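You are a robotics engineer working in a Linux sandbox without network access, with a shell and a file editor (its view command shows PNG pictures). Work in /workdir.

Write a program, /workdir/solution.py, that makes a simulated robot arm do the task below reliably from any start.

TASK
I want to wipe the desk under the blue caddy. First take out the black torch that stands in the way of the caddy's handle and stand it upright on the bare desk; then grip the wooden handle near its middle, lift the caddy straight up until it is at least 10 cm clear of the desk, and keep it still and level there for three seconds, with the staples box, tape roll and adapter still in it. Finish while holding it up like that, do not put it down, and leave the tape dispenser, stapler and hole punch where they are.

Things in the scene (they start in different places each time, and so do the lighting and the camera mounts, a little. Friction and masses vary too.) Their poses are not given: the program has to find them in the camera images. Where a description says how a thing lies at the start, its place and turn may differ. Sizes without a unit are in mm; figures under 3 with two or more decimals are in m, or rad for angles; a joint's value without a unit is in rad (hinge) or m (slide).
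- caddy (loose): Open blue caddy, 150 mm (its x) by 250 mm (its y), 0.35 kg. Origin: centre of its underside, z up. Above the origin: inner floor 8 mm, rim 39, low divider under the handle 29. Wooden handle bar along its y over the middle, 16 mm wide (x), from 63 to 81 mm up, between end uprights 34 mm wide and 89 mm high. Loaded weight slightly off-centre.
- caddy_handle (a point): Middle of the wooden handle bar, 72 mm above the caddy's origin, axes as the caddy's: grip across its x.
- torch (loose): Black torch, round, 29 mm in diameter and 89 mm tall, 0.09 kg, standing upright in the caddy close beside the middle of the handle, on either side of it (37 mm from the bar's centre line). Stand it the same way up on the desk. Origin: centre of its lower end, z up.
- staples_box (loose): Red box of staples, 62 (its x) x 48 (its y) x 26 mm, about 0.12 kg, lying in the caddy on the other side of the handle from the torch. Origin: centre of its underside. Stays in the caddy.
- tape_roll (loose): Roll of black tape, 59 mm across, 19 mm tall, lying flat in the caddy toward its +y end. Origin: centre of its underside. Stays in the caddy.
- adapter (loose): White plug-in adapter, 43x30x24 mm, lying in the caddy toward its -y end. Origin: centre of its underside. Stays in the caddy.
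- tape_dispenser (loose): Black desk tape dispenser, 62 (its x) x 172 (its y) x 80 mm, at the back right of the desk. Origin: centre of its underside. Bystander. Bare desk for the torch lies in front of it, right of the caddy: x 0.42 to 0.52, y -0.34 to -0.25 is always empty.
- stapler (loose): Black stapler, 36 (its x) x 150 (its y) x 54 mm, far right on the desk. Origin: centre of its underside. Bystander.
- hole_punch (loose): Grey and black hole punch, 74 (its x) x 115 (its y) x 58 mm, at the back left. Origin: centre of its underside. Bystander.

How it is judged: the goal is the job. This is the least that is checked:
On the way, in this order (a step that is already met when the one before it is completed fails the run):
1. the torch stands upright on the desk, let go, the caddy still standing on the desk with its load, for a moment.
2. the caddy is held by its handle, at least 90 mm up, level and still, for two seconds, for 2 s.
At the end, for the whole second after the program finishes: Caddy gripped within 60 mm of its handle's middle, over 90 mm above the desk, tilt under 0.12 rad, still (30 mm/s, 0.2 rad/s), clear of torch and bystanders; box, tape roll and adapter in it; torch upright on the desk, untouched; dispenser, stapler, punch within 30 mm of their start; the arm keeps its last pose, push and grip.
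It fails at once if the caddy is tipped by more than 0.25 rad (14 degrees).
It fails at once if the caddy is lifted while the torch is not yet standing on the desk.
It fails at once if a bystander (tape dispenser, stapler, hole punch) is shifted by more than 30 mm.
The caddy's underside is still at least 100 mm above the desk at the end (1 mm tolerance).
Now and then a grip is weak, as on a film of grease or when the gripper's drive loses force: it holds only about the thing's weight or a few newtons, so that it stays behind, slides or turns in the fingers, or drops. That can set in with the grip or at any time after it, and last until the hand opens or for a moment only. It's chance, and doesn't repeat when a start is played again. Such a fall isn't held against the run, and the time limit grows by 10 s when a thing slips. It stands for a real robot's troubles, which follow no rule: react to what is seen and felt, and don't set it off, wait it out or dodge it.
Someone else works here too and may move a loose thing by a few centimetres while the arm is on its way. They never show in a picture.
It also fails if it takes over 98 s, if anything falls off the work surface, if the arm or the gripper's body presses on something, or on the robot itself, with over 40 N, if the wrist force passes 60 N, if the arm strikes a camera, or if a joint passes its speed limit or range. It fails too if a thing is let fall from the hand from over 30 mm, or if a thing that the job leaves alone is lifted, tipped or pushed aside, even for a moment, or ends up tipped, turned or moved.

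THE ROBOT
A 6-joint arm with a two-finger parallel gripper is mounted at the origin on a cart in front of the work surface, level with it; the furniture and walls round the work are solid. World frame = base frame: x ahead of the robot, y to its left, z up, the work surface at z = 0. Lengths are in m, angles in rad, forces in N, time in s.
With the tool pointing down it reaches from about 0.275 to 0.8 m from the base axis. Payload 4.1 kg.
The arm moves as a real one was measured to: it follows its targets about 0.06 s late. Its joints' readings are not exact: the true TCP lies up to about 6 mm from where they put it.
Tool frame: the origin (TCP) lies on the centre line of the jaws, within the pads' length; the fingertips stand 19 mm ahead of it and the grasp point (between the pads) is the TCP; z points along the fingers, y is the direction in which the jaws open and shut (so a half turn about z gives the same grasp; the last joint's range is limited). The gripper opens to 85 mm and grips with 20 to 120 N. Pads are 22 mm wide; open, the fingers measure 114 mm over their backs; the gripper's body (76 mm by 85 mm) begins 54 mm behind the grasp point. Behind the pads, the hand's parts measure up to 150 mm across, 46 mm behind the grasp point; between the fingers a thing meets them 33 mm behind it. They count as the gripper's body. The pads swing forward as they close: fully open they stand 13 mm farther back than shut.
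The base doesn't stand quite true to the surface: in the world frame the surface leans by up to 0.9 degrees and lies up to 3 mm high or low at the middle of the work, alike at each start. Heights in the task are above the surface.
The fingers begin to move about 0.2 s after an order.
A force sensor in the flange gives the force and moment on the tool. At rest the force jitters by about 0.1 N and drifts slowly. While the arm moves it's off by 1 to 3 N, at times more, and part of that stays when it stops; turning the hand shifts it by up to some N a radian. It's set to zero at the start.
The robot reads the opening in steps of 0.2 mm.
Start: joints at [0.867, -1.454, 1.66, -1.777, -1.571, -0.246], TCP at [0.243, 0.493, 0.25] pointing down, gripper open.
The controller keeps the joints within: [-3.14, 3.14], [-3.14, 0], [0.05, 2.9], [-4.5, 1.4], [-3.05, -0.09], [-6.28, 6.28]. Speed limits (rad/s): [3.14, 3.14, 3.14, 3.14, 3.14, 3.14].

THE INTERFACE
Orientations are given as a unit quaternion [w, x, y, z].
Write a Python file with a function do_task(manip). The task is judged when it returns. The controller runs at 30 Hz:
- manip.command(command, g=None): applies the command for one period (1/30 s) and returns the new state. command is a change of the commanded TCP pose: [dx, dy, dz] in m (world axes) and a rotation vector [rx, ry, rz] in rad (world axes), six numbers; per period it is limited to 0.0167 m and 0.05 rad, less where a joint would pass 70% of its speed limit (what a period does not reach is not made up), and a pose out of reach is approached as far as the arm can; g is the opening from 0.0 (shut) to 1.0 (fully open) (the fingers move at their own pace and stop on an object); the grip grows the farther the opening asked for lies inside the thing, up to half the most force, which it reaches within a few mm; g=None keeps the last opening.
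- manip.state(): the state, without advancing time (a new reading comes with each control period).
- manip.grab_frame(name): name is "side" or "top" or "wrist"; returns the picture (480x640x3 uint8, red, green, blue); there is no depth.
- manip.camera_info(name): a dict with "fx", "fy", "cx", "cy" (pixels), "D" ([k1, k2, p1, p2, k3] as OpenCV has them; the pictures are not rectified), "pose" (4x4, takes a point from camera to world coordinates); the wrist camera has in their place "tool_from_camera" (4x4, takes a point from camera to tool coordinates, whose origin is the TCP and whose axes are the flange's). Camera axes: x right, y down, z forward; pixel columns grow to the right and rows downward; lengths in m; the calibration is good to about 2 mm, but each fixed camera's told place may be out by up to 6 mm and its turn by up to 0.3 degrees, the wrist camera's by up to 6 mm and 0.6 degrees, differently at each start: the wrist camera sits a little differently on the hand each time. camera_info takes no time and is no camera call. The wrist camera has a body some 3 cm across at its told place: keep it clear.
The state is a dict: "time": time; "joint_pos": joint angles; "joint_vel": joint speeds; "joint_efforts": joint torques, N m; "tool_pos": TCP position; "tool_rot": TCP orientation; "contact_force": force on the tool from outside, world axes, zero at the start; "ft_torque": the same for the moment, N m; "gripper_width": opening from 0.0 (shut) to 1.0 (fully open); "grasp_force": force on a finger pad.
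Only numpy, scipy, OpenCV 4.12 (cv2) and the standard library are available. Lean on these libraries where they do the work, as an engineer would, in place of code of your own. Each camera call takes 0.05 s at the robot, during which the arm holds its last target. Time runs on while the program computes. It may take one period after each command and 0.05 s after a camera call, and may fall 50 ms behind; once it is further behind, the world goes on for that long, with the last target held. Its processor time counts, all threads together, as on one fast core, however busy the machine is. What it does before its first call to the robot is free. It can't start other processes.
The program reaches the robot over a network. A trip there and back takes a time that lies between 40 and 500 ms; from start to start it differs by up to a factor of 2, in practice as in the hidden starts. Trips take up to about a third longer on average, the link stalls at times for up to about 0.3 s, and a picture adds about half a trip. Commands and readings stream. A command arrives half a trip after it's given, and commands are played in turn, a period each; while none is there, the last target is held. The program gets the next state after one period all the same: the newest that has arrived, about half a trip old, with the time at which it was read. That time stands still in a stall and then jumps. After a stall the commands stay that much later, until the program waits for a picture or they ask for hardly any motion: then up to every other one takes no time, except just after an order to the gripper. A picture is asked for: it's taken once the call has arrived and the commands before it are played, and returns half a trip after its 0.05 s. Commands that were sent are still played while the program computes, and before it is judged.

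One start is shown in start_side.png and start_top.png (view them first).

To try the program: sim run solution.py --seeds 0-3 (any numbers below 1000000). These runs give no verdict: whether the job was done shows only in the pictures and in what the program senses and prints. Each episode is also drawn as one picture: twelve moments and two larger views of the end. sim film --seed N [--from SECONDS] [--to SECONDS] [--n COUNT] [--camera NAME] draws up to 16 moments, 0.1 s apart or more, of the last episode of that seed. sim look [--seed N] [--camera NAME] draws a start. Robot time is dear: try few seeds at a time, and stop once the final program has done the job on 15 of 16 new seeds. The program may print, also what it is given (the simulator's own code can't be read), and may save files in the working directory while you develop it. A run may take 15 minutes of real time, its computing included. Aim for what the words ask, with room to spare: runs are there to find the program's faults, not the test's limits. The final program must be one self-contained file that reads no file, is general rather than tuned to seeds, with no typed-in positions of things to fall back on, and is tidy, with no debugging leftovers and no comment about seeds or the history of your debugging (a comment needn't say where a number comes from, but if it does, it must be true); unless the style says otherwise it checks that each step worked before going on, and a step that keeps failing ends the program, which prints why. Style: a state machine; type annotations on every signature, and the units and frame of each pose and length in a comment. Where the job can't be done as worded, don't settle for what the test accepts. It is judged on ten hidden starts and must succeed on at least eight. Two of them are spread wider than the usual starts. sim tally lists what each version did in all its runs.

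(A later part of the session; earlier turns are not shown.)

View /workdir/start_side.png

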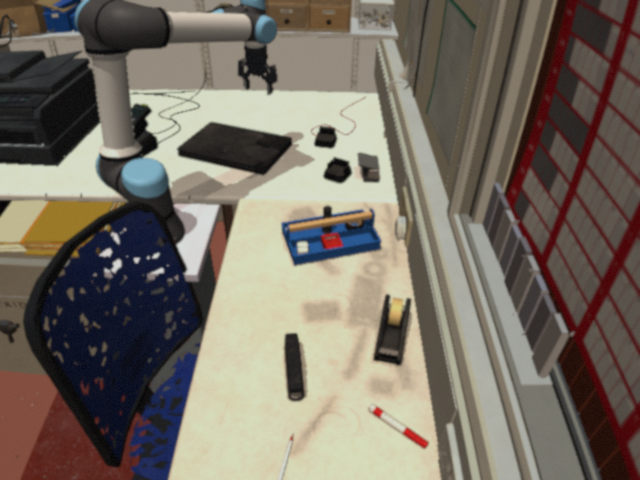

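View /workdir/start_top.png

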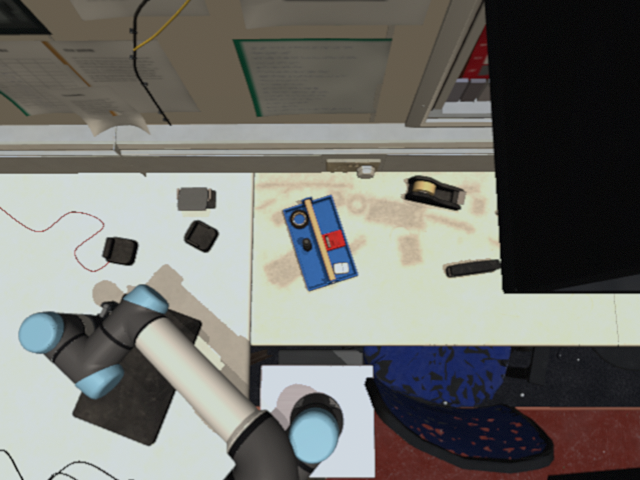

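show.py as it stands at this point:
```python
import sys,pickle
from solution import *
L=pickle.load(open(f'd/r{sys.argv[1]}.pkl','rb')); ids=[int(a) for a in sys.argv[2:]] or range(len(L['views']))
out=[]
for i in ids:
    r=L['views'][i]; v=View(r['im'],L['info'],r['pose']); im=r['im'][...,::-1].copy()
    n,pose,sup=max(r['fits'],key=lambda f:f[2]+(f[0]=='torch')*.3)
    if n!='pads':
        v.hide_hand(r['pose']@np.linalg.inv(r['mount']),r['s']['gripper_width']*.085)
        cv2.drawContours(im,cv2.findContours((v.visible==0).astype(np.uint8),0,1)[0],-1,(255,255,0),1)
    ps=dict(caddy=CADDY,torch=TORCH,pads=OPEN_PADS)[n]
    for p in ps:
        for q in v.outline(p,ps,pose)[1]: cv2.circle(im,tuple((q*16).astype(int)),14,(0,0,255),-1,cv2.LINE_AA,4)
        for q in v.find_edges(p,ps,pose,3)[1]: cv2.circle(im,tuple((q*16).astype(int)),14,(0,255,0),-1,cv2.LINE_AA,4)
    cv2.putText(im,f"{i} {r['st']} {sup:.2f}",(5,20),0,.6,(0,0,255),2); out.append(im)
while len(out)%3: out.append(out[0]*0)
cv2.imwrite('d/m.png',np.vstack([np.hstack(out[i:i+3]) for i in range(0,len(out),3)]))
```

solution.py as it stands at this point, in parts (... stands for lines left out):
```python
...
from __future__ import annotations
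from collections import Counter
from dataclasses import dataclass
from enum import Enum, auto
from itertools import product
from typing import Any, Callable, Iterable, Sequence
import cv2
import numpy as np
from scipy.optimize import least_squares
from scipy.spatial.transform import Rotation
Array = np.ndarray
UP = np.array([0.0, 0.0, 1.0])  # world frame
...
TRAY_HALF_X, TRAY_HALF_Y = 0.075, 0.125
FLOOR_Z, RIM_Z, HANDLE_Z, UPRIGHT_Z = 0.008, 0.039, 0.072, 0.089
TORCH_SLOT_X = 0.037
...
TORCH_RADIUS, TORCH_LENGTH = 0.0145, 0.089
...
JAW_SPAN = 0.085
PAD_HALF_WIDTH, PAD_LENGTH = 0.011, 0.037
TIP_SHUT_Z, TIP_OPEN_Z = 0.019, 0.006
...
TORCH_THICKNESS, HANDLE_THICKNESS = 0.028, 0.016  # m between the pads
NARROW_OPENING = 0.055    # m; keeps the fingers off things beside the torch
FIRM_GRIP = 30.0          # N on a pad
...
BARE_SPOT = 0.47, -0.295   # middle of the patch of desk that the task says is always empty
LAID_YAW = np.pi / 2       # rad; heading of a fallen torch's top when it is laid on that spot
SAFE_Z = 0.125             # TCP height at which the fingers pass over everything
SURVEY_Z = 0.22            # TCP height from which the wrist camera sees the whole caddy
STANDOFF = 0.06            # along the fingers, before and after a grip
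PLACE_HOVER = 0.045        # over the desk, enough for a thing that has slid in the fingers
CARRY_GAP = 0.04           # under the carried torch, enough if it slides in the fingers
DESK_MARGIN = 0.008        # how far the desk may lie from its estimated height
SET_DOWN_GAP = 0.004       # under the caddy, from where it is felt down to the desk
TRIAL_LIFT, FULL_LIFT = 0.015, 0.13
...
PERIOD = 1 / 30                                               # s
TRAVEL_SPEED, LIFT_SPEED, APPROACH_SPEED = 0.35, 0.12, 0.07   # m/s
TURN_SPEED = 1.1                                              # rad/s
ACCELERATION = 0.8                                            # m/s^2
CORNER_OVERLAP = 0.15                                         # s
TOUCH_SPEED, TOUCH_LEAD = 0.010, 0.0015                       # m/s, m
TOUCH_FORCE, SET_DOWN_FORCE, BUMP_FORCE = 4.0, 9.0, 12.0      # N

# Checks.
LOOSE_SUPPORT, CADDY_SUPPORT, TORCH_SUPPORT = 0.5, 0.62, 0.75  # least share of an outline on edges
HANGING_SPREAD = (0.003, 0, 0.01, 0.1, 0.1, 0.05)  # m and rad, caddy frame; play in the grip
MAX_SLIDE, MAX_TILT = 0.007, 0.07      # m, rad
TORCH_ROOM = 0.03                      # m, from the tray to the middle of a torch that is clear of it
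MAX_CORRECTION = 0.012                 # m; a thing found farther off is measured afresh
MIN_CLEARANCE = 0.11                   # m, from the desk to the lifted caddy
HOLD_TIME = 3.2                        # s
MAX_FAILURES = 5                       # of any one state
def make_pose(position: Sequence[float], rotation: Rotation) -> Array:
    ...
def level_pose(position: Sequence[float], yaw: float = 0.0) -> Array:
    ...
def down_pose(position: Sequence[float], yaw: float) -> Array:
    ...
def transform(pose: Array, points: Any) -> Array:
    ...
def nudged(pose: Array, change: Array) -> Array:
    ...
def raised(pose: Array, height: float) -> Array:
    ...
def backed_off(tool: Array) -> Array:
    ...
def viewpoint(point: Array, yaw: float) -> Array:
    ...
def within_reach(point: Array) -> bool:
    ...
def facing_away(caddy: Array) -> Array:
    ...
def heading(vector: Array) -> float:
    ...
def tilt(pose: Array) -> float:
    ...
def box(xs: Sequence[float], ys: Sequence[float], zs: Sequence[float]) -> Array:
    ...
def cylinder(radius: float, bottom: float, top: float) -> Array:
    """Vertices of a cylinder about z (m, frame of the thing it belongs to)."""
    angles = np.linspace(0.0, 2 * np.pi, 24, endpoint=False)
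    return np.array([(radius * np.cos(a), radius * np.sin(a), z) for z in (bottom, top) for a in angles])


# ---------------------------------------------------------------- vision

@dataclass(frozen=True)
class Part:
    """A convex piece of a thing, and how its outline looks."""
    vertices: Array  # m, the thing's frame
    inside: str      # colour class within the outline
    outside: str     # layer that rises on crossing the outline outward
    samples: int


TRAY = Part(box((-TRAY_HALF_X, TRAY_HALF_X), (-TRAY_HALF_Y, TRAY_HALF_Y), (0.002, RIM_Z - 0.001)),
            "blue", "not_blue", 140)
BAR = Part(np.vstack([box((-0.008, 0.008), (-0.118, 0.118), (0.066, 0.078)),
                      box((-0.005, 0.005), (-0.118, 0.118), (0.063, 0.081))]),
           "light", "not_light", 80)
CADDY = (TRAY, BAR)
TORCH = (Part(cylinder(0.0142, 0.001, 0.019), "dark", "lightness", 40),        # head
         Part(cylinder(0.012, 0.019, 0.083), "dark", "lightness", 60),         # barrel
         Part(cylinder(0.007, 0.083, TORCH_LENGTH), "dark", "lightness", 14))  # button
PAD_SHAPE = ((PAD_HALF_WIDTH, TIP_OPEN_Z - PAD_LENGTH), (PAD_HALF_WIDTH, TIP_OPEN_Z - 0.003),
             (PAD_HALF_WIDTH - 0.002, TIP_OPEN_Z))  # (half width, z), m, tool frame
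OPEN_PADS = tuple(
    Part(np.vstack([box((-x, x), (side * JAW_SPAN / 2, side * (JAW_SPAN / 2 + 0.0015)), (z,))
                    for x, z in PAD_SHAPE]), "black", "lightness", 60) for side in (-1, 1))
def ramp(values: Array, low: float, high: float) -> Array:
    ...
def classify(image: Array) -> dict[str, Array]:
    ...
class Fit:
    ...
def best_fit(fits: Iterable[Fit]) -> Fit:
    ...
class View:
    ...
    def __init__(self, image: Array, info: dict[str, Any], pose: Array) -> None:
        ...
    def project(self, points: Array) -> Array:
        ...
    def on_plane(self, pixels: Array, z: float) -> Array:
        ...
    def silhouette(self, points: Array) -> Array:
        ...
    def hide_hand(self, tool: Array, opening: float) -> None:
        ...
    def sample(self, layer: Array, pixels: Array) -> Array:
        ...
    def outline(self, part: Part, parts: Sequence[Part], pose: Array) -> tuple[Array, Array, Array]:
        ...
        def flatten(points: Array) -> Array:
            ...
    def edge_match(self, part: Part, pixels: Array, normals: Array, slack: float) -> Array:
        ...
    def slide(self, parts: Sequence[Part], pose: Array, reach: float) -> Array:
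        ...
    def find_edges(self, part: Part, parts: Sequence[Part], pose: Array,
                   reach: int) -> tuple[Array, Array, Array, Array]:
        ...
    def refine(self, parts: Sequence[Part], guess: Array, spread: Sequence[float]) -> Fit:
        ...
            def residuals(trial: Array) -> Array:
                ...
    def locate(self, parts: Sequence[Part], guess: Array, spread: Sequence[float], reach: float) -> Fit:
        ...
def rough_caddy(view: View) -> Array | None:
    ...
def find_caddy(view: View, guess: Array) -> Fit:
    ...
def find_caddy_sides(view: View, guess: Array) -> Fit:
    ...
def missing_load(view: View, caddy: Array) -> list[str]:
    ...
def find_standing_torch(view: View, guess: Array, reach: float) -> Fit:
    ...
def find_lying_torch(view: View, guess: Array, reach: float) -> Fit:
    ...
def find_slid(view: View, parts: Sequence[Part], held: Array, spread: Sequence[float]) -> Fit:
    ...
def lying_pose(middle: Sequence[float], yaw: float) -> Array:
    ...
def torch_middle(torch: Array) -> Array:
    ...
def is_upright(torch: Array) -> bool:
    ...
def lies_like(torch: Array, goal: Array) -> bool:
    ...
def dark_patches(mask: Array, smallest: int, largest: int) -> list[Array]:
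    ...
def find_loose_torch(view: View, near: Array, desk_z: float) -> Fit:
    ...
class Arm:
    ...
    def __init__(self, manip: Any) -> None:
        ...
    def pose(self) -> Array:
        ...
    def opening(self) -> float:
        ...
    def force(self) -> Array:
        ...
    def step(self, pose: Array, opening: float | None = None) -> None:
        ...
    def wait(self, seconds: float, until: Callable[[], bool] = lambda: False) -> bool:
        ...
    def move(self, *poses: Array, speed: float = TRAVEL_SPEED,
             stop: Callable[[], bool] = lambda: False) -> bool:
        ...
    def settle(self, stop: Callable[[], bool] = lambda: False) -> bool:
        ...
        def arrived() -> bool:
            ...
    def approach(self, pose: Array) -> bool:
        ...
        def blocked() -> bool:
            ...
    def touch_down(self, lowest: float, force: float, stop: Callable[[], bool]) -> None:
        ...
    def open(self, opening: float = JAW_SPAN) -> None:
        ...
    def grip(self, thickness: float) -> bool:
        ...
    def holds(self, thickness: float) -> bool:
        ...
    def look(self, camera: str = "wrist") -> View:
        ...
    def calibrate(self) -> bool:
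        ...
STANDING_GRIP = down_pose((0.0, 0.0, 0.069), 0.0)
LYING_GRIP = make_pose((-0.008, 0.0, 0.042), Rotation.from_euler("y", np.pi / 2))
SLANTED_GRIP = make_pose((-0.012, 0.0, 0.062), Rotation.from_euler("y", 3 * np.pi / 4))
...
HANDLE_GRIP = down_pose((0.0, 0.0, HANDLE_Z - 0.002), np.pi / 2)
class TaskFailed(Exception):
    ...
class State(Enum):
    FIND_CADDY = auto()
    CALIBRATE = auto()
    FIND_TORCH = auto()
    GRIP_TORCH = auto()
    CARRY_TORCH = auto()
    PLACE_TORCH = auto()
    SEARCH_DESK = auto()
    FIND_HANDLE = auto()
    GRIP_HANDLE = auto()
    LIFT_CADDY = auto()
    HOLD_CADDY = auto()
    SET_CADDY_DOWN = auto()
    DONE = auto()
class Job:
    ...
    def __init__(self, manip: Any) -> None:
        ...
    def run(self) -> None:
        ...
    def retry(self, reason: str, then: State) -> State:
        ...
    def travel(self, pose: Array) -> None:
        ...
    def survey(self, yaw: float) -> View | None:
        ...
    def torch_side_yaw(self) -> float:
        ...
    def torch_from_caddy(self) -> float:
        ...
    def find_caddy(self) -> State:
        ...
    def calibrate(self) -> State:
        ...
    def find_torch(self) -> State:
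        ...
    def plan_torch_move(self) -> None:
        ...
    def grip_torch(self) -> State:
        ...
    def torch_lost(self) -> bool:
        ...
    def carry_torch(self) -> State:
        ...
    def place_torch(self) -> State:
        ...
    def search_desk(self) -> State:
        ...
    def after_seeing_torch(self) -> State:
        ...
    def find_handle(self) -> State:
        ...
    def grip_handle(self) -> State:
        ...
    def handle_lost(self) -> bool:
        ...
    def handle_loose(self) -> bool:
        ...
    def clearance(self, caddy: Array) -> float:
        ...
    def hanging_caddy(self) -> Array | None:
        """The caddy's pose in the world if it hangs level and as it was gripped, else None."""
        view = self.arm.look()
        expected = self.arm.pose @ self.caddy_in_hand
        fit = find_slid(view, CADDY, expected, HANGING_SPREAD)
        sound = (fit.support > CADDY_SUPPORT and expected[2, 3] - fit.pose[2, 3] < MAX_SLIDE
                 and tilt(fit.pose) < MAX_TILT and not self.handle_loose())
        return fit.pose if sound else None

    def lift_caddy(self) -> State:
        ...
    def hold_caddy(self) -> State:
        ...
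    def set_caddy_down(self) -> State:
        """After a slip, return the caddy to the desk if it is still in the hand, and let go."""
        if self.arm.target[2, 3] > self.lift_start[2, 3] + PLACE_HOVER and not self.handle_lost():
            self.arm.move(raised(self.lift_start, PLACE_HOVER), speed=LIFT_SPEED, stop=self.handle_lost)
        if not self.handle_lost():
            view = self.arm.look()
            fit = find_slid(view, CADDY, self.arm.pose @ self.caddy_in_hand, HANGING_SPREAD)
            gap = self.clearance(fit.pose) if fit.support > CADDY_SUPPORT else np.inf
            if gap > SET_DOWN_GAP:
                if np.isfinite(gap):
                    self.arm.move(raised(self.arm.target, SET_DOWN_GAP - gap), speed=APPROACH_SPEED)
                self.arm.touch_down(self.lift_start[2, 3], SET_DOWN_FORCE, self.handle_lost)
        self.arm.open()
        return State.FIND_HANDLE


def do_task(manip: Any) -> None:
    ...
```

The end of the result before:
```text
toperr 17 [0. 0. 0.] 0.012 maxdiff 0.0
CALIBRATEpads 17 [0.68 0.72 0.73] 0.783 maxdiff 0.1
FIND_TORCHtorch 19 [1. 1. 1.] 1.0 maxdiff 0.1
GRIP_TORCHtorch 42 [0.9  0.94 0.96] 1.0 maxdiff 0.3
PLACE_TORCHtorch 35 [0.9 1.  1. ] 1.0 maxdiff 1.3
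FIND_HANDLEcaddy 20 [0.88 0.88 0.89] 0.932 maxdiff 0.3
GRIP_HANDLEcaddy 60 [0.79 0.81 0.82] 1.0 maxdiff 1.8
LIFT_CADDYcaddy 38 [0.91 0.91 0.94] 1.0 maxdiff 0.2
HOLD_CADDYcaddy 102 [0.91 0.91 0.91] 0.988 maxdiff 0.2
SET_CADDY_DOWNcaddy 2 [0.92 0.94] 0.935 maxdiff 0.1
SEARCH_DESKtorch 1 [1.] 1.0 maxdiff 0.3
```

```bash
cd /workdir; (cat solution.py hooks.py inj.py; echo "INJECT=drop(lambda a,s:s is State.CARRY_TORCH and a.target[1,3]<-.15,.034)") > devB.py; sim run devB.py --seeds 18 | grep -v "sup 0\.[0-5]"
```

```text
seed 18: ran (82.02 s, 1.43 s of it while the program computed)
  peaks (forces smoothed over 0.04 s; joint_speed as a share of its limit): {'wrist_N': 19.19, 'joint_speed': 0.35}
  printed:
    0.6 FIND_CADDY tcp [243.1 493.4 250.3] F [0.1 0.1 0.1] w 85.0 gf 0
    0.6 CALIBRATE tcp [243.1 493.4 250.3] F [0.1 0.1 0.1] w 85.0 gf 0
       v0 pads [-2.2  0.4 -6.4] yaw 0.3 tilt 0.000 sup 0.77
    5.5 FIND_TORCH tcp [509.2  83.1 220.9] F [ 3.8 -2.5 -0.1] w 85.0 gf 0
       v1 caddy [515.6  71.6  -3.2] yaw -130.0 tilt 0.000 sup 0.90
       v1 caddy [515.6  71.6  -3.2] yaw -130.0 tilt 0.000 sup 0.90
       v1 torch [530.8   5.3   4.8] yaw -130.0 tilt 0.000 sup 1.00
    7.2 GRIP_TORCH tcp [518.1  69.3 220. ] F [ 3.6 -2.7  0.2] w 85.0 gf 0
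       v2 torch [530.3   5.3   4.8] yaw -130.0 tilt 0.000 sup 1.00
       v3 torch [530.4   5.2   4.8] yaw -130.0 tilt 0.000 sup 1.00
    13.2 CARRY_TORCH tcp [530.5   5.1  74. ] F [ 3.8 -2.6  3.5] w 27.6 gf 59
       >>> inject 14.4 [ 497.8 -156.7  144.8]
    16.8 s, CARRY_TORCH: the torch slipped out; next SEARCH_DESK
    16.8 SEARCH_DESK tcp [ 470.  -295.   157.6] F [ 4.3 -2.5  0.2] w 84.7 gf 0
       v4 torch [ 427.  -344.1   11.3] yaw 45.0 tilt 1.571 sup 0.75
       v4 torch [ 466.1 -263.8   11.3] yaw -129.8 tilt 1.571 sup 1.00
    26.7 GRIP_TORCH tcp [ 448.2 -297.4  220. ] F [ 2.4  1.3 -0.1] w 85.0 gf 0
       v5 torch [ 466.9 -265.7   11.3] yaw -129.8 tilt 1.571 sup 1.00
       v6 torch [ 467.  -265.9   11.3] yaw -129.8 tilt 1.571 sup 0.97
    33.5 CARRY_TORCH tcp [ 448.5 -303.6   19.6] F [0.  0.3 3.7] w 27.1 gf 59
    38.7 PLACE_TORCH tcp [ 470.1 -297.6  117.6] F [ 4.3 -1.5 -0.8] w 27.1 gf 59
       v7 torch [ 470.2 -339.3   11.3] yaw 90.0 tilt 1.571 sup 1.00
       v7 torch [ 471.9 -255.7   11.3] yaw -108.4 tilt 1.571 sup 0.75
    45.4 GRIP_TORCH tcp [ 470.  -297.5   79.4] F [ 4.4 -1.1  0. ] w 85.0 gf 0
       v8 torch [ 470.4 -341.8   11.3] yaw 90.0 tilt 1.571 sup 1.00
       v9 torch [ 470.5 -342.    11.3] yaw 90.0 tilt 1.571 sup 0.92
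    52.1 CARRY_TORCH tcp [ 470.6 -280.1   23.5] F [ 4.5 -2.3  2.7] w 26.8 gf 60
    55.8 PLACE_TORCH tcp [ 470.  -307.1  151.8] F [ 4.1 -0.3  0.6] w 26.8 gf 60
       v10 torch [ 470.  -296.7   42.3] yaw 90.0 tilt 0.000 sup 0.97
       v11 torch [ 470.3 -293.2   -3.2] yaw 0.0 tilt 0.000 sup 0.95
    62.7 FIND_HANDLE tcp [ 470.  -349.4  103.5] F [4.5 0.8 0.6] w 85.0 gf 0
       v12 caddy [514.5  71.5  -2.2] yaw -129.9 tilt 0.000 sup 0.93
       v12 caddy [514.5  71.5  -2.2] yaw -129.9 tilt 0.000 sup 0.93
       load [0.089, 0.075, 0.081]
    65.8 GRIP_HANDLE tcp [515.6  71.7 220. ] F [ 3.1  0.3 -0. ] w 85.0 gf 0
       v13 caddy [515.1  71.4  -2.3] yaw -129.9 tilt 0.000 sup 0.92
       v14 caddy [515.2  71.5  -3.1] yaw -130.1 tilt 0.000 sup 0.97
       v15 caddy [514.9  71.2  -2.6] yaw -129.9 tilt 0.012 sup 0.96
    72.5 LIFT_CADDY tcp [515.2  71.5  67. ] F [2.5 0.9 2.9] w 15.1 gf 59
       v16 caddy [514.5  71.4  11.8] yaw -130.0 tilt 0.012 sup 0.96
       v16 caddy [512.9  69.4   6.7] yaw -130.0 tilt 0.050 sup 0.66
       v16 caddy [513.   69.3   6.6] yaw -130.0 tilt 0.052 sup 0.65
       v17 caddy [514.6  71.4 126.6] yaw -130.0 tilt 0.010 sup 0.96
       v17 caddy [512.8  69.2 120.9] yaw -130.0 tilt 0.056 sup 0.66
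       v17 caddy [512.9  69.1 120.8] yaw -130.0 tilt 0.057 sup 0.66
    75.9 HOLD_CADDY tcp [514.9  71.6 196.3] F [ 3.6  0.5 -6.6] w 15.1 gf 59
       v18 caddy [514.6  71.5 126.6] yaw -130.0 tilt 0.010 sup 0.96
       v18 caddy [512.9  69.3 121. ] yaw -130.0 tilt 0.055 sup 0.66
       v18 caddy [512.9  69.1 120.9] yaw -130.0 tilt 0.056 sup 0.66
       v19 caddy [512.8  69.3 120.9] yaw -130.0 tilt 0.056 sup 0.66
       v19 caddy [512.9  69.1 120.8] yaw -130.0 tilt 0.057 sup 0.66
       v20 caddy [512.9  69.3 121. ] yaw -130.0 tilt 0.054 sup 0.66
       v20 caddy [513.   69.2 121. ] yaw -130.0 tilt 0.055 sup 0.66
       v21 caddy [514.6  71.5 126.6] yaw -130.0 tilt 0.010 sup 0.96
       v21 caddy [512.9  69.3 121. ] yaw -130.0 tilt 0.055 sup 0.66
       v21 caddy [513.   69.2 120.9] yaw -130.0 tilt 0.055 sup 0.66
       v22 caddy [512.9  69.3 121.1] yaw -130.0 tilt 0.054 sup 0.66
       v22 caddy [512.9  69.1 120.9] yaw -130.0 tilt 0.056 sup 0.66
    Done: the torch stands on the desk and the caddy is held up, level and still.
    log 24909
seed 18 drawn, picture: /workdir/pics/film_22_18.png
1 run
```

```bash
cd /workdir; python3 - <<'E'
s=open('solution.py').read()
def rep(a,b):
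    global s
    assert s.count(a)==1,a
    s=s.replace(a,b)
rep('LOOSE_SUPPORT, CADDY_SUPPORT, TORCH_SUPPORT = 0.5, 0.62, 0.75  # least share of an outline on edges\n','''LOOSE_SUPPORT, CADDY_SUPPORT = 0.5, 0.62    # least share of an outline that must lie on edges
HANGING_SUPPORT, TORCH_SUPPORT = 0.72, 0.75
''')
rep('sound = (fit.support > CADDY_SUPPORT','sound = (fit.support > HANGING_SUPPORT')
rep('if fit.support > CADDY_SUPPORT else np.inf','if fit.support > HANGING_SUPPORT else np.inf')
open('solution.py','w').write(s)
E
sim run solution.py --seeds 100-107
```

```text
seed 100: ran (35.35 s, 1.25 s of it while the program computed)
  peaks (forces smoothed over 0.04 s; joint_speed as a share of its limit): {'wrist_N': 20.47, 'joint_speed': 0.51}
  printed:
    Done: the torch stands on the desk and the caddy is held up, level and still.
seed 101: ran (40.59 s, 1.07 s of it while the program computed)
  peaks (forces smoothed over 0.04 s; joint_speed as a share of its limit): {'wrist_N': 18.66, 'joint_speed': 0.58}
  printed:
    Done: the torch stands on the desk and the caddy is held up, level and still.
seed 102: ran (49.51 s, 1.62 s of it while the program computed)
  peaks (forces smoothed over 0.04 s; joint_speed as a share of its limit): {'wrist_N': 19.19, 'joint_speed': 0.47}
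  printed:
    12.9 s, CARRY_TORCH: the torch slipped out; next FIND_TORCH
    Done: the torch stands on the desk and the caddy is held up, level and still.
seed 103: ran (38.99 s, 1.08 s of it while the program computed)
  peaks (forces smoothed over 0.04 s; joint_speed as a share of its limit): {'wrist_N': 15.07, 'joint_speed': 0.48}
  printed:
    Done: the torch stands on the desk and the caddy is held up, level and still.
seed 104: ran (38.12 s, 1.36 s of it while the program computed)
  peaks (forces smoothed over 0.04 s; joint_speed as a share of its limit): {'wrist_N': 18.41, 'joint_speed': 0.22}
  printed:
    Done: the torch stands on the desk and the caddy is held up, level and still.
seed 105: ran (44.29 s, 1.61 s of it while the program computed)
  peaks (forces smoothed over 0.04 s; joint_speed as a share of its limit): {'wrist_N': 20.04, 'joint_speed': 0.51}
  printed:
    10.0 s, GRIP_TORCH: the torch is not held firmly; next FIND_TORCH
    Done: the torch stands on the desk and the caddy is held up, level and still.
seed 106: ran (35.91 s, 0.75 s of it while the program computed)
  peaks (forces smoothed over 0.04 s; joint_speed as a share of its limit): {'wrist_N': 19.85, 'joint_speed': 0.23}
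  printed:
    Done: the torch stands on the desk and the caddy is held up, level and still.
seed 107: ran (58.14 s, 1.93 s of it while the program computed)
  peaks (forces smoothed over 0.04 s; joint_speed as a share of its limit): {'wrist_N': 18.93, 'joint_speed': 0.5}
  printed:
    11.0 s, GRIP_TORCH: the torch is not held firmly; next FIND_TORCH
    38.8 s, LIFT_CADDY: the caddy slipped; next SET_CADDY_DOWN
    Done: the torch stands on the desk and the caddy is held up, level and still.
seed 100 drawn, picture: /workdir/pics/film_30_100.png
seed 101 drawn, picture: /workdir/pics/film_30_101.png
seed 102 drawn, picture: /workdir/pics/film_30_102.png
seed 103 drawn, picture: /workdir/pics/film_30_103.png
seed 104 drawn, picture: /workdir/pics/film_30_104.png
seed 105 drawn, picture: /workdir/pics/film_30_105.png
seed 106 drawn, picture: /workdir/pics/film_30_106.png
seed 107 drawn, picture: /workdir/pics/film_30_107.png
8 run
```

```bash
cd /workdir; sim run solution.py --seeds 108-115 | grep -v drawn; sim tally | tail -4; python3 -c "
import cv2,glob,numpy as np
I=[]
for s in range(100,116):
    im=cv2.imread(sorted(glob.glob(f'pics/film_*_{s}.png'))[-1])
    a=np.hstack([cv2.resize(im[520:650,990:1150],(240,195)),cv2.resize(im[675:1125,:600],(260,195))]); cv2.putText(a,str(s),(3,16),0,.6,(0,0,255),2); I.append(a)
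cv2.imwrite('d/m.png',np.vstack([np.hstack(I[i:i+4]) for i in range(0,16,4)]))"
```

View /workdir/d/m.png

```text
seed 108: ran (39.4 s, 1.35 s of it while the program computed)
  peaks (forces smoothed over 0.04 s; joint_speed as a share of its limit): {'wrist_N': 16.77, 'joint_speed': 0.26}
  printed:
    Done: the torch stands on the desk and the caddy is held up, level and still.
seed 109: ran (44.92 s, 1.48 s of it while the program computed)
  peaks (forces smoothed over 0.04 s; joint_speed as a share of its limit): {'wrist_N': 18.07, 'joint_speed': 0.22}
  printed:
    10.7 s, GRIP_TORCH: the torch is not held firmly; next FIND_TORCH
    Done: the torch stands on the desk and the caddy is held up, level and still.
seed 110: ran (38.58 s, 1.38 s of it while the program computed)
  peaks (forces smoothed over 0.04 s; joint_speed as a share of its limit): {'wrist_N': 19.25, 'joint_speed': 0.26}
  printed:
    Done: the torch stands on the desk and the caddy is held up, level and still.
seed 111: ran (38.38 s, 1.32 s of it while the program computed)
  peaks (forces smoothed over 0.04 s; joint_speed as a share of its limit): {'wrist_N': 18.12, 'joint_speed': 0.44}
  printed:
    3.6 s, CALIBRATE: the wrist camera does not show the pads; next CALIBRATE
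    4.6 s, CALIBRATE: the wrist camera does not show the pads; next CALIBRATE
    Done: the torch stands on the desk and the caddy is held up, level and still.
seed 112: ran (40.05 s, 1.28 s of it while the program computed)
  peaks (forces smoothed over 0.04 s; joint_speed as a share of its limit): {'wrist_N': 20.15, 'joint_speed': 0.53}
  printed:
    Done: the torch stands on the desk and the caddy is held up, level and still.
seed 113: ran (35.87 s, 1.25 s of it while the program computed)
  peaks (forces smoothed over 0.04 s; joint_speed as a share of its limit): {'wrist_N': 20.29, 'joint_speed': 0.26}
  printed:
    Done: the torch stands on the desk and the caddy is held up, level and still.
seed 114: ran (37.48 s, 1.36 s of it while the program computed)
  peaks (forces smoothed over 0.04 s; joint_speed as a share of its limit): {'wrist_N': 6.56, 'joint_speed': 0.26}
  printed:
    Done: the torch stands on the desk and the caddy is held up, level and still.
seed 115: ran (40.18 s, 1.2 s of it while the program computed)
  peaks (forces smoothed over 0.04 s; joint_speed as a share of its limit): {'wrist_N': 16.25, 'joint_speed': 0.44}
  printed:
    Done: the torch stands on the desk and the caddy is held up, level and still.
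8 run
version 9, devA.py: 1 runs, on seeds 9; peak wrist force 16 N, highest fall 1 mm, largest shift of a thing to be left alone 0 mm
version 10, dev.py: 8 runs, on seeds 10-17; peak wrist force 18 N, highest fall 0 mm, largest shift of a thing to be left alone 0 mm
version 11, devB.py: 1 runs, on seeds 18; peak wrist force 19 N, highest fall 54 mm, largest shift of a thing to be left alone 0 mm
version 12, solution.py as it stands: 16 runs, on seeds 100-115; peak wrist force 20 N, highest fall 0 mm, largest shift of a thing to be left alone 0 mm
```

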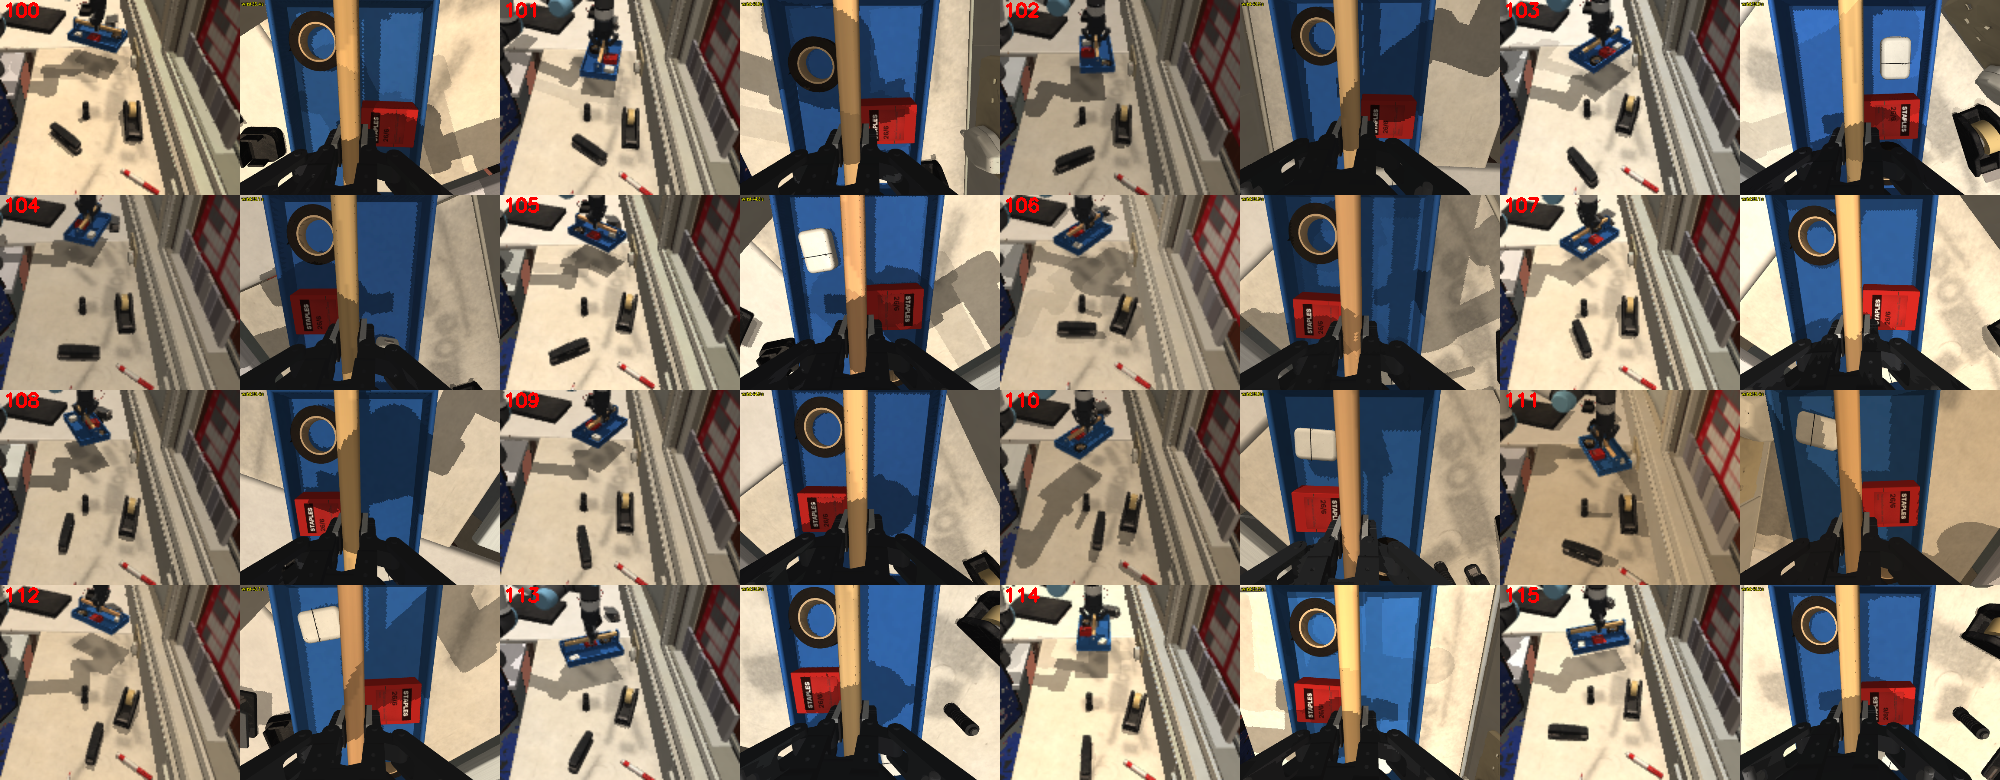

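```bash
cd /workdir; sim film --seed 111 --from 3.2 --to 5.4 --n 3 --camera wrist; sim film --seed 107 --from 36.5 --to 41 --n 12 --camera wrist; ls -t pics | head -2; cp pics/$(ls -t pics | sed -n 2p) d/a.png; cp pics/$(ls -t pics | sed -n 1p) d/b.png
```

View /workdir/d/a.png

View /workdir/d/b.png

```text
picture: /workdir/pics/part_0_111.png
picture: /workdir/pics/part_1_107.png
part_1_107.png
part_0_111.png
```

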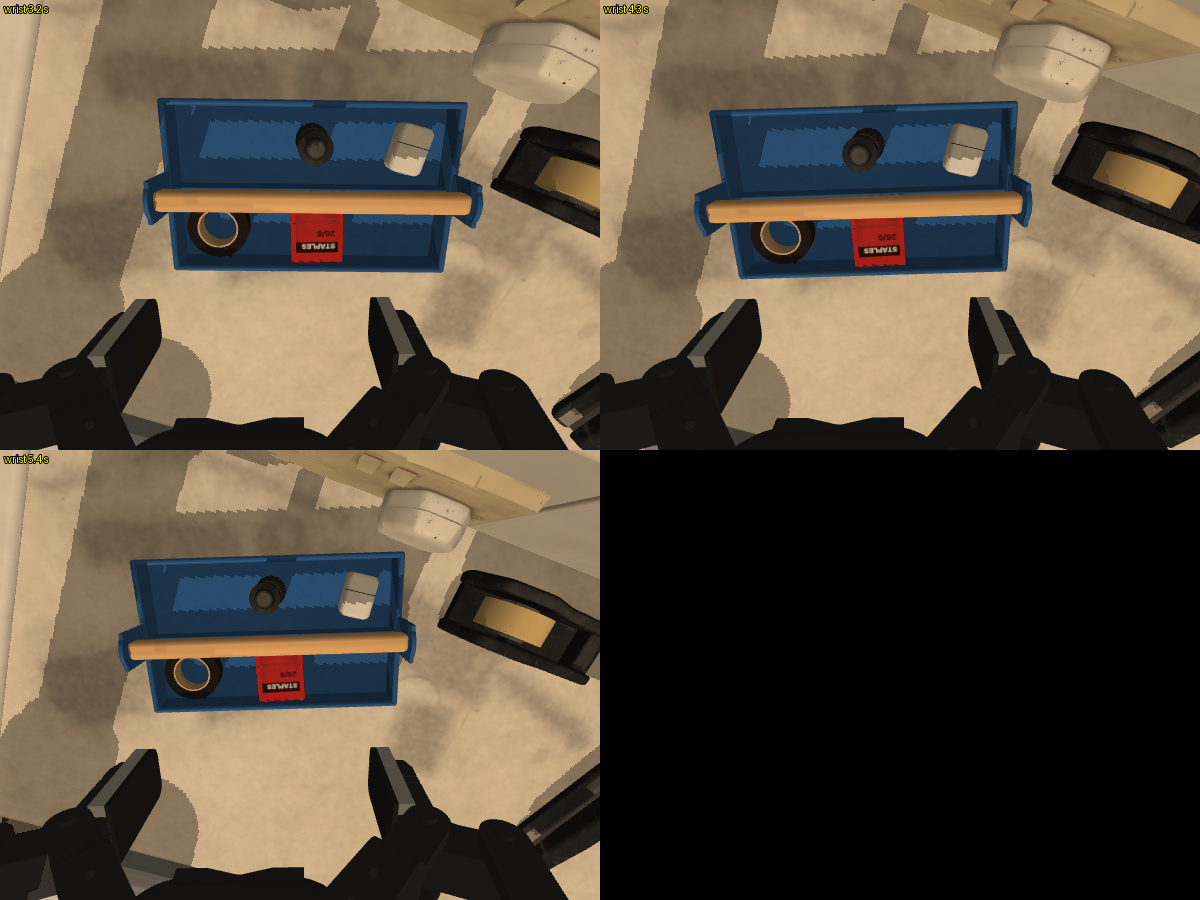

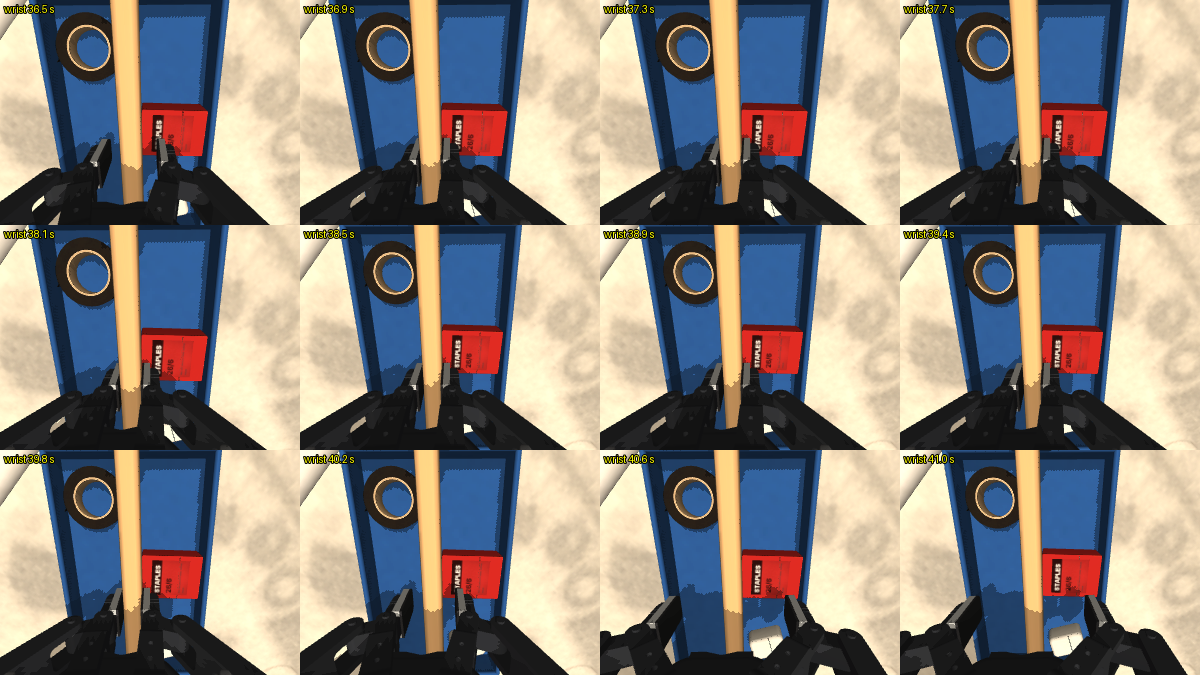

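```bash
cd /workdir; cat > t6.py <<'E'
from solution import *
import pickle
L=pickle.load(open('d/r53571.pkl','rb')); im=cv2.imread('d/a.png')[...,::-1]
for x,y in((0,0),(600,0),(0,450)):
    v=View(cv2.resize(im[y:y+450,x:x+600],(640,480)),L['info'],L['info']['tool_from_camera'])
    for reach in(.01,.014):
        f=v.locate(OPEN_PADS,np.eye(4),(0.006,0.006,0.006,0,0,0.005),reach); print(reach,(f.pose[:3,3]*1e3).round(1),round(np.linalg.norm(f.pose[:3,3])*1e3,1),round(f.support,2))
E
python3 t6.py; sim look --seed 111 --camera wrist
```

```text
0.01 [-3.3  1.9  7.7] 8.6 0.75
0.014 [-3.3  1.9  7.7] 8.6 0.75
0.01 [-3.3  1.9  7.6] 8.5 0.75
0.014 [-3.3  1.9  7.6] 8.5 0.75
0.01 [-3.3  1.9  7.9] 8.8 0.74
0.014 [-3.3  1.9  7.9] 8.8 0.74
picture: /workdir/pics/look_8.png
```

```bash
cd /workdir; (cat solution.py hooks.py; echo "Job.find_torch=lambda self: State.DONE") > devA.py; sim run devA.py --seeds 111 | tee d/o.txt; python3 show.py $(grep -o 'log [0-9]*' d/o.txt | cut -c5-)
```

View /workdir/d/m.png

```text
seed 111: ran (7.31 s)
  peaks (forces smoothed over 0.04 s; joint_speed as a share of its limit): {'wrist_N': 1.4, 'joint_speed': 0.25}
  printed:
    0.4 FIND_CADDY tcp [243.1 493.3 250.3] F [-0.  -0.1  0.1] w 85.0 gf 0
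    0.4 CALIBRATE tcp [243.1 493.3 250.3] F [-0.  -0.1  0.1] w 85.0 gf 0
       v0 pads [-3.  -0.7 -0.2] yaw -0.0 tilt 0.000 sup 0.40
    3.6 s, CALIBRATE: the wrist camera does not show the pads; next CALIBRATE
    3.6 CALIBRATE tcp [549.6 -83.  220. ] F [-0.5 -1.9  0.3] w 85.0 gf 0
       v1 pads [-1.   0.8 -3.4] yaw 0.0 tilt 0.000 sup 0.45
    4.6 s, CALIBRATE: the wrist camera does not show the pads; next CALIBRATE
    4.6 CALIBRATE tcp [550.1 -83.6 247. ] F [-0.4 -1.3 -0.7] w 85.0 gf 0
       v2 pads [-1.1  0.6 -2.7] yaw -0.4 tilt 0.000 sup 0.51
    Done: the torch stands on the desk and the caddy is held up, level and still.
    log 60055
seed 111 drawn, picture: /workdir/pics/film_39_111.png
1 run
```

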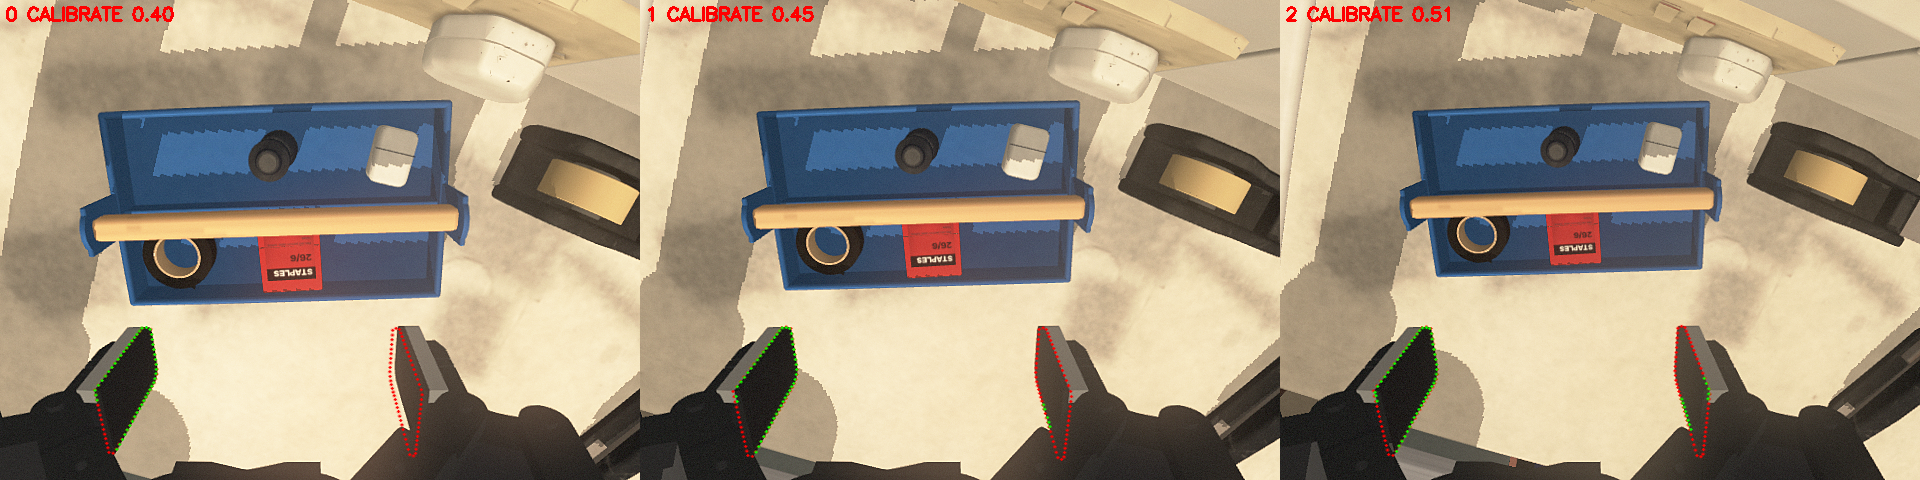

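```bash
cd /workdir; sed -i 's/"black", "lightness", 60)/"dark", "lightness", 60)/' solution.py; cat > t7.py <<'E'
import pickle,glob
from solution import *
for f in sorted(glob.glob('d/r*.pkl')):
  L=pickle.load(open(f,'rb'))
  for r in L['views']:
    if r['st']!='CALIBRATE': continue
    v=View(r['im'],L['info'],r['pose']); F=v.locate(OPEN_PADS, np.eye(4), (0.006, 0.006, 0.006, 0, 0, 0.005), 0.01)
    print(f,round(r['fits'][0][2],2),round(F.support,2),(F.pose[:3,3]*1e3).round(1),((F.pose-r['fits'][0][1])[:3,3]*1e3).round(1))
E
python3 t7.py; grep -n '"black"' solution.py
```

```text
d/r24909.pkl 0.77 0.78 [-2.1  0.4 -6.3] [ 0.  -0.   0.1]
d/r27910.pkl 0.78 0.78 [-2.  -1.5 -5.1] [ 0.1 -0.   0.2]
d/r28010.pkl 0.75 0.75 [ 0.9  1.9 -3.5] [ 0.1 -0.   0.2]
d/r29229.pkl 0.78 0.78 [-0.4 -2.6 -3. ] [ 0. -0.  0.]
d/r29908.pkl 0.75 0.75 [-1.6  0.9 -3.3] [0.1 0.  0.2]
d/r30434.pkl 0.72 0.72 [5.2 1.  0.7] [ 0. -0.  0.]
d/r31080.pkl 0.75 0.76 [-3.9  1.2  0. ] [ 0.1 -0.1  0.1]
d/r33663.pkl 0.76 0.78 [ 2.2 -5.8 -5.7] [ 0.1 -0.  -0. ]
d/r35052.pkl 0.68 0.7 [ 3.2 -0.9 -5.7] [ 0.1 -0.   0.2]
d/r38223.pkl 0.74 0.75 [ 1.   1.4 -6.2] [ 0.  -0.   0.1]
d/r40118.pkl 0.74 0.75 [-3.3  0.3 -1.4] [0.  0.  0.1]
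d/r43081.pkl 0.75 0.75 [-2.6 -4.2  0.5] [0.1 0.  0.1]
d/r50806.pkl 0.78 0.78 [ 4.8 -1.5 -5.2] [0. 0. 0.]
d/r53571.pkl 0.77 0.78 [-1.4 -4.5 -2.8] [ 0. -0.  0.]
d/r54002.pkl 0.74 0.76 [ 0.8  2.5 -4.5] [ 0.1 -0.   0.2]
d/r54860.pkl 0.74 0.76 [ 0.9 -2.1 -3.5] [ 0. -0.  0.]
d/r55319.pkl 0.75 0.75 [ 1.6 -0.2 -4.5] [0.  0.  0.1]
d/r55729.pkl 0.72 0.72 [ 1.9 -0.4  2.5] [ 0.1 -0.   0.2]
d/r60055.pkl 0.4 0.75 [-1.   0.6 -2.9] [ 2.   1.3 -2.6]
d/r60055.pkl 0.45 0.75 [-1.   0.6 -2.8] [ 0.  -0.2  0.6]
d/r60055.pkl 0.51 0.76 [-1.   0.6 -2.6] [ 0.1 -0.   0.1]
197:            "red": is_red, "dark": dark, "black": black, "lightness": lightness}
439:    for pixels in (patch for colour in ("dark", "black")
```

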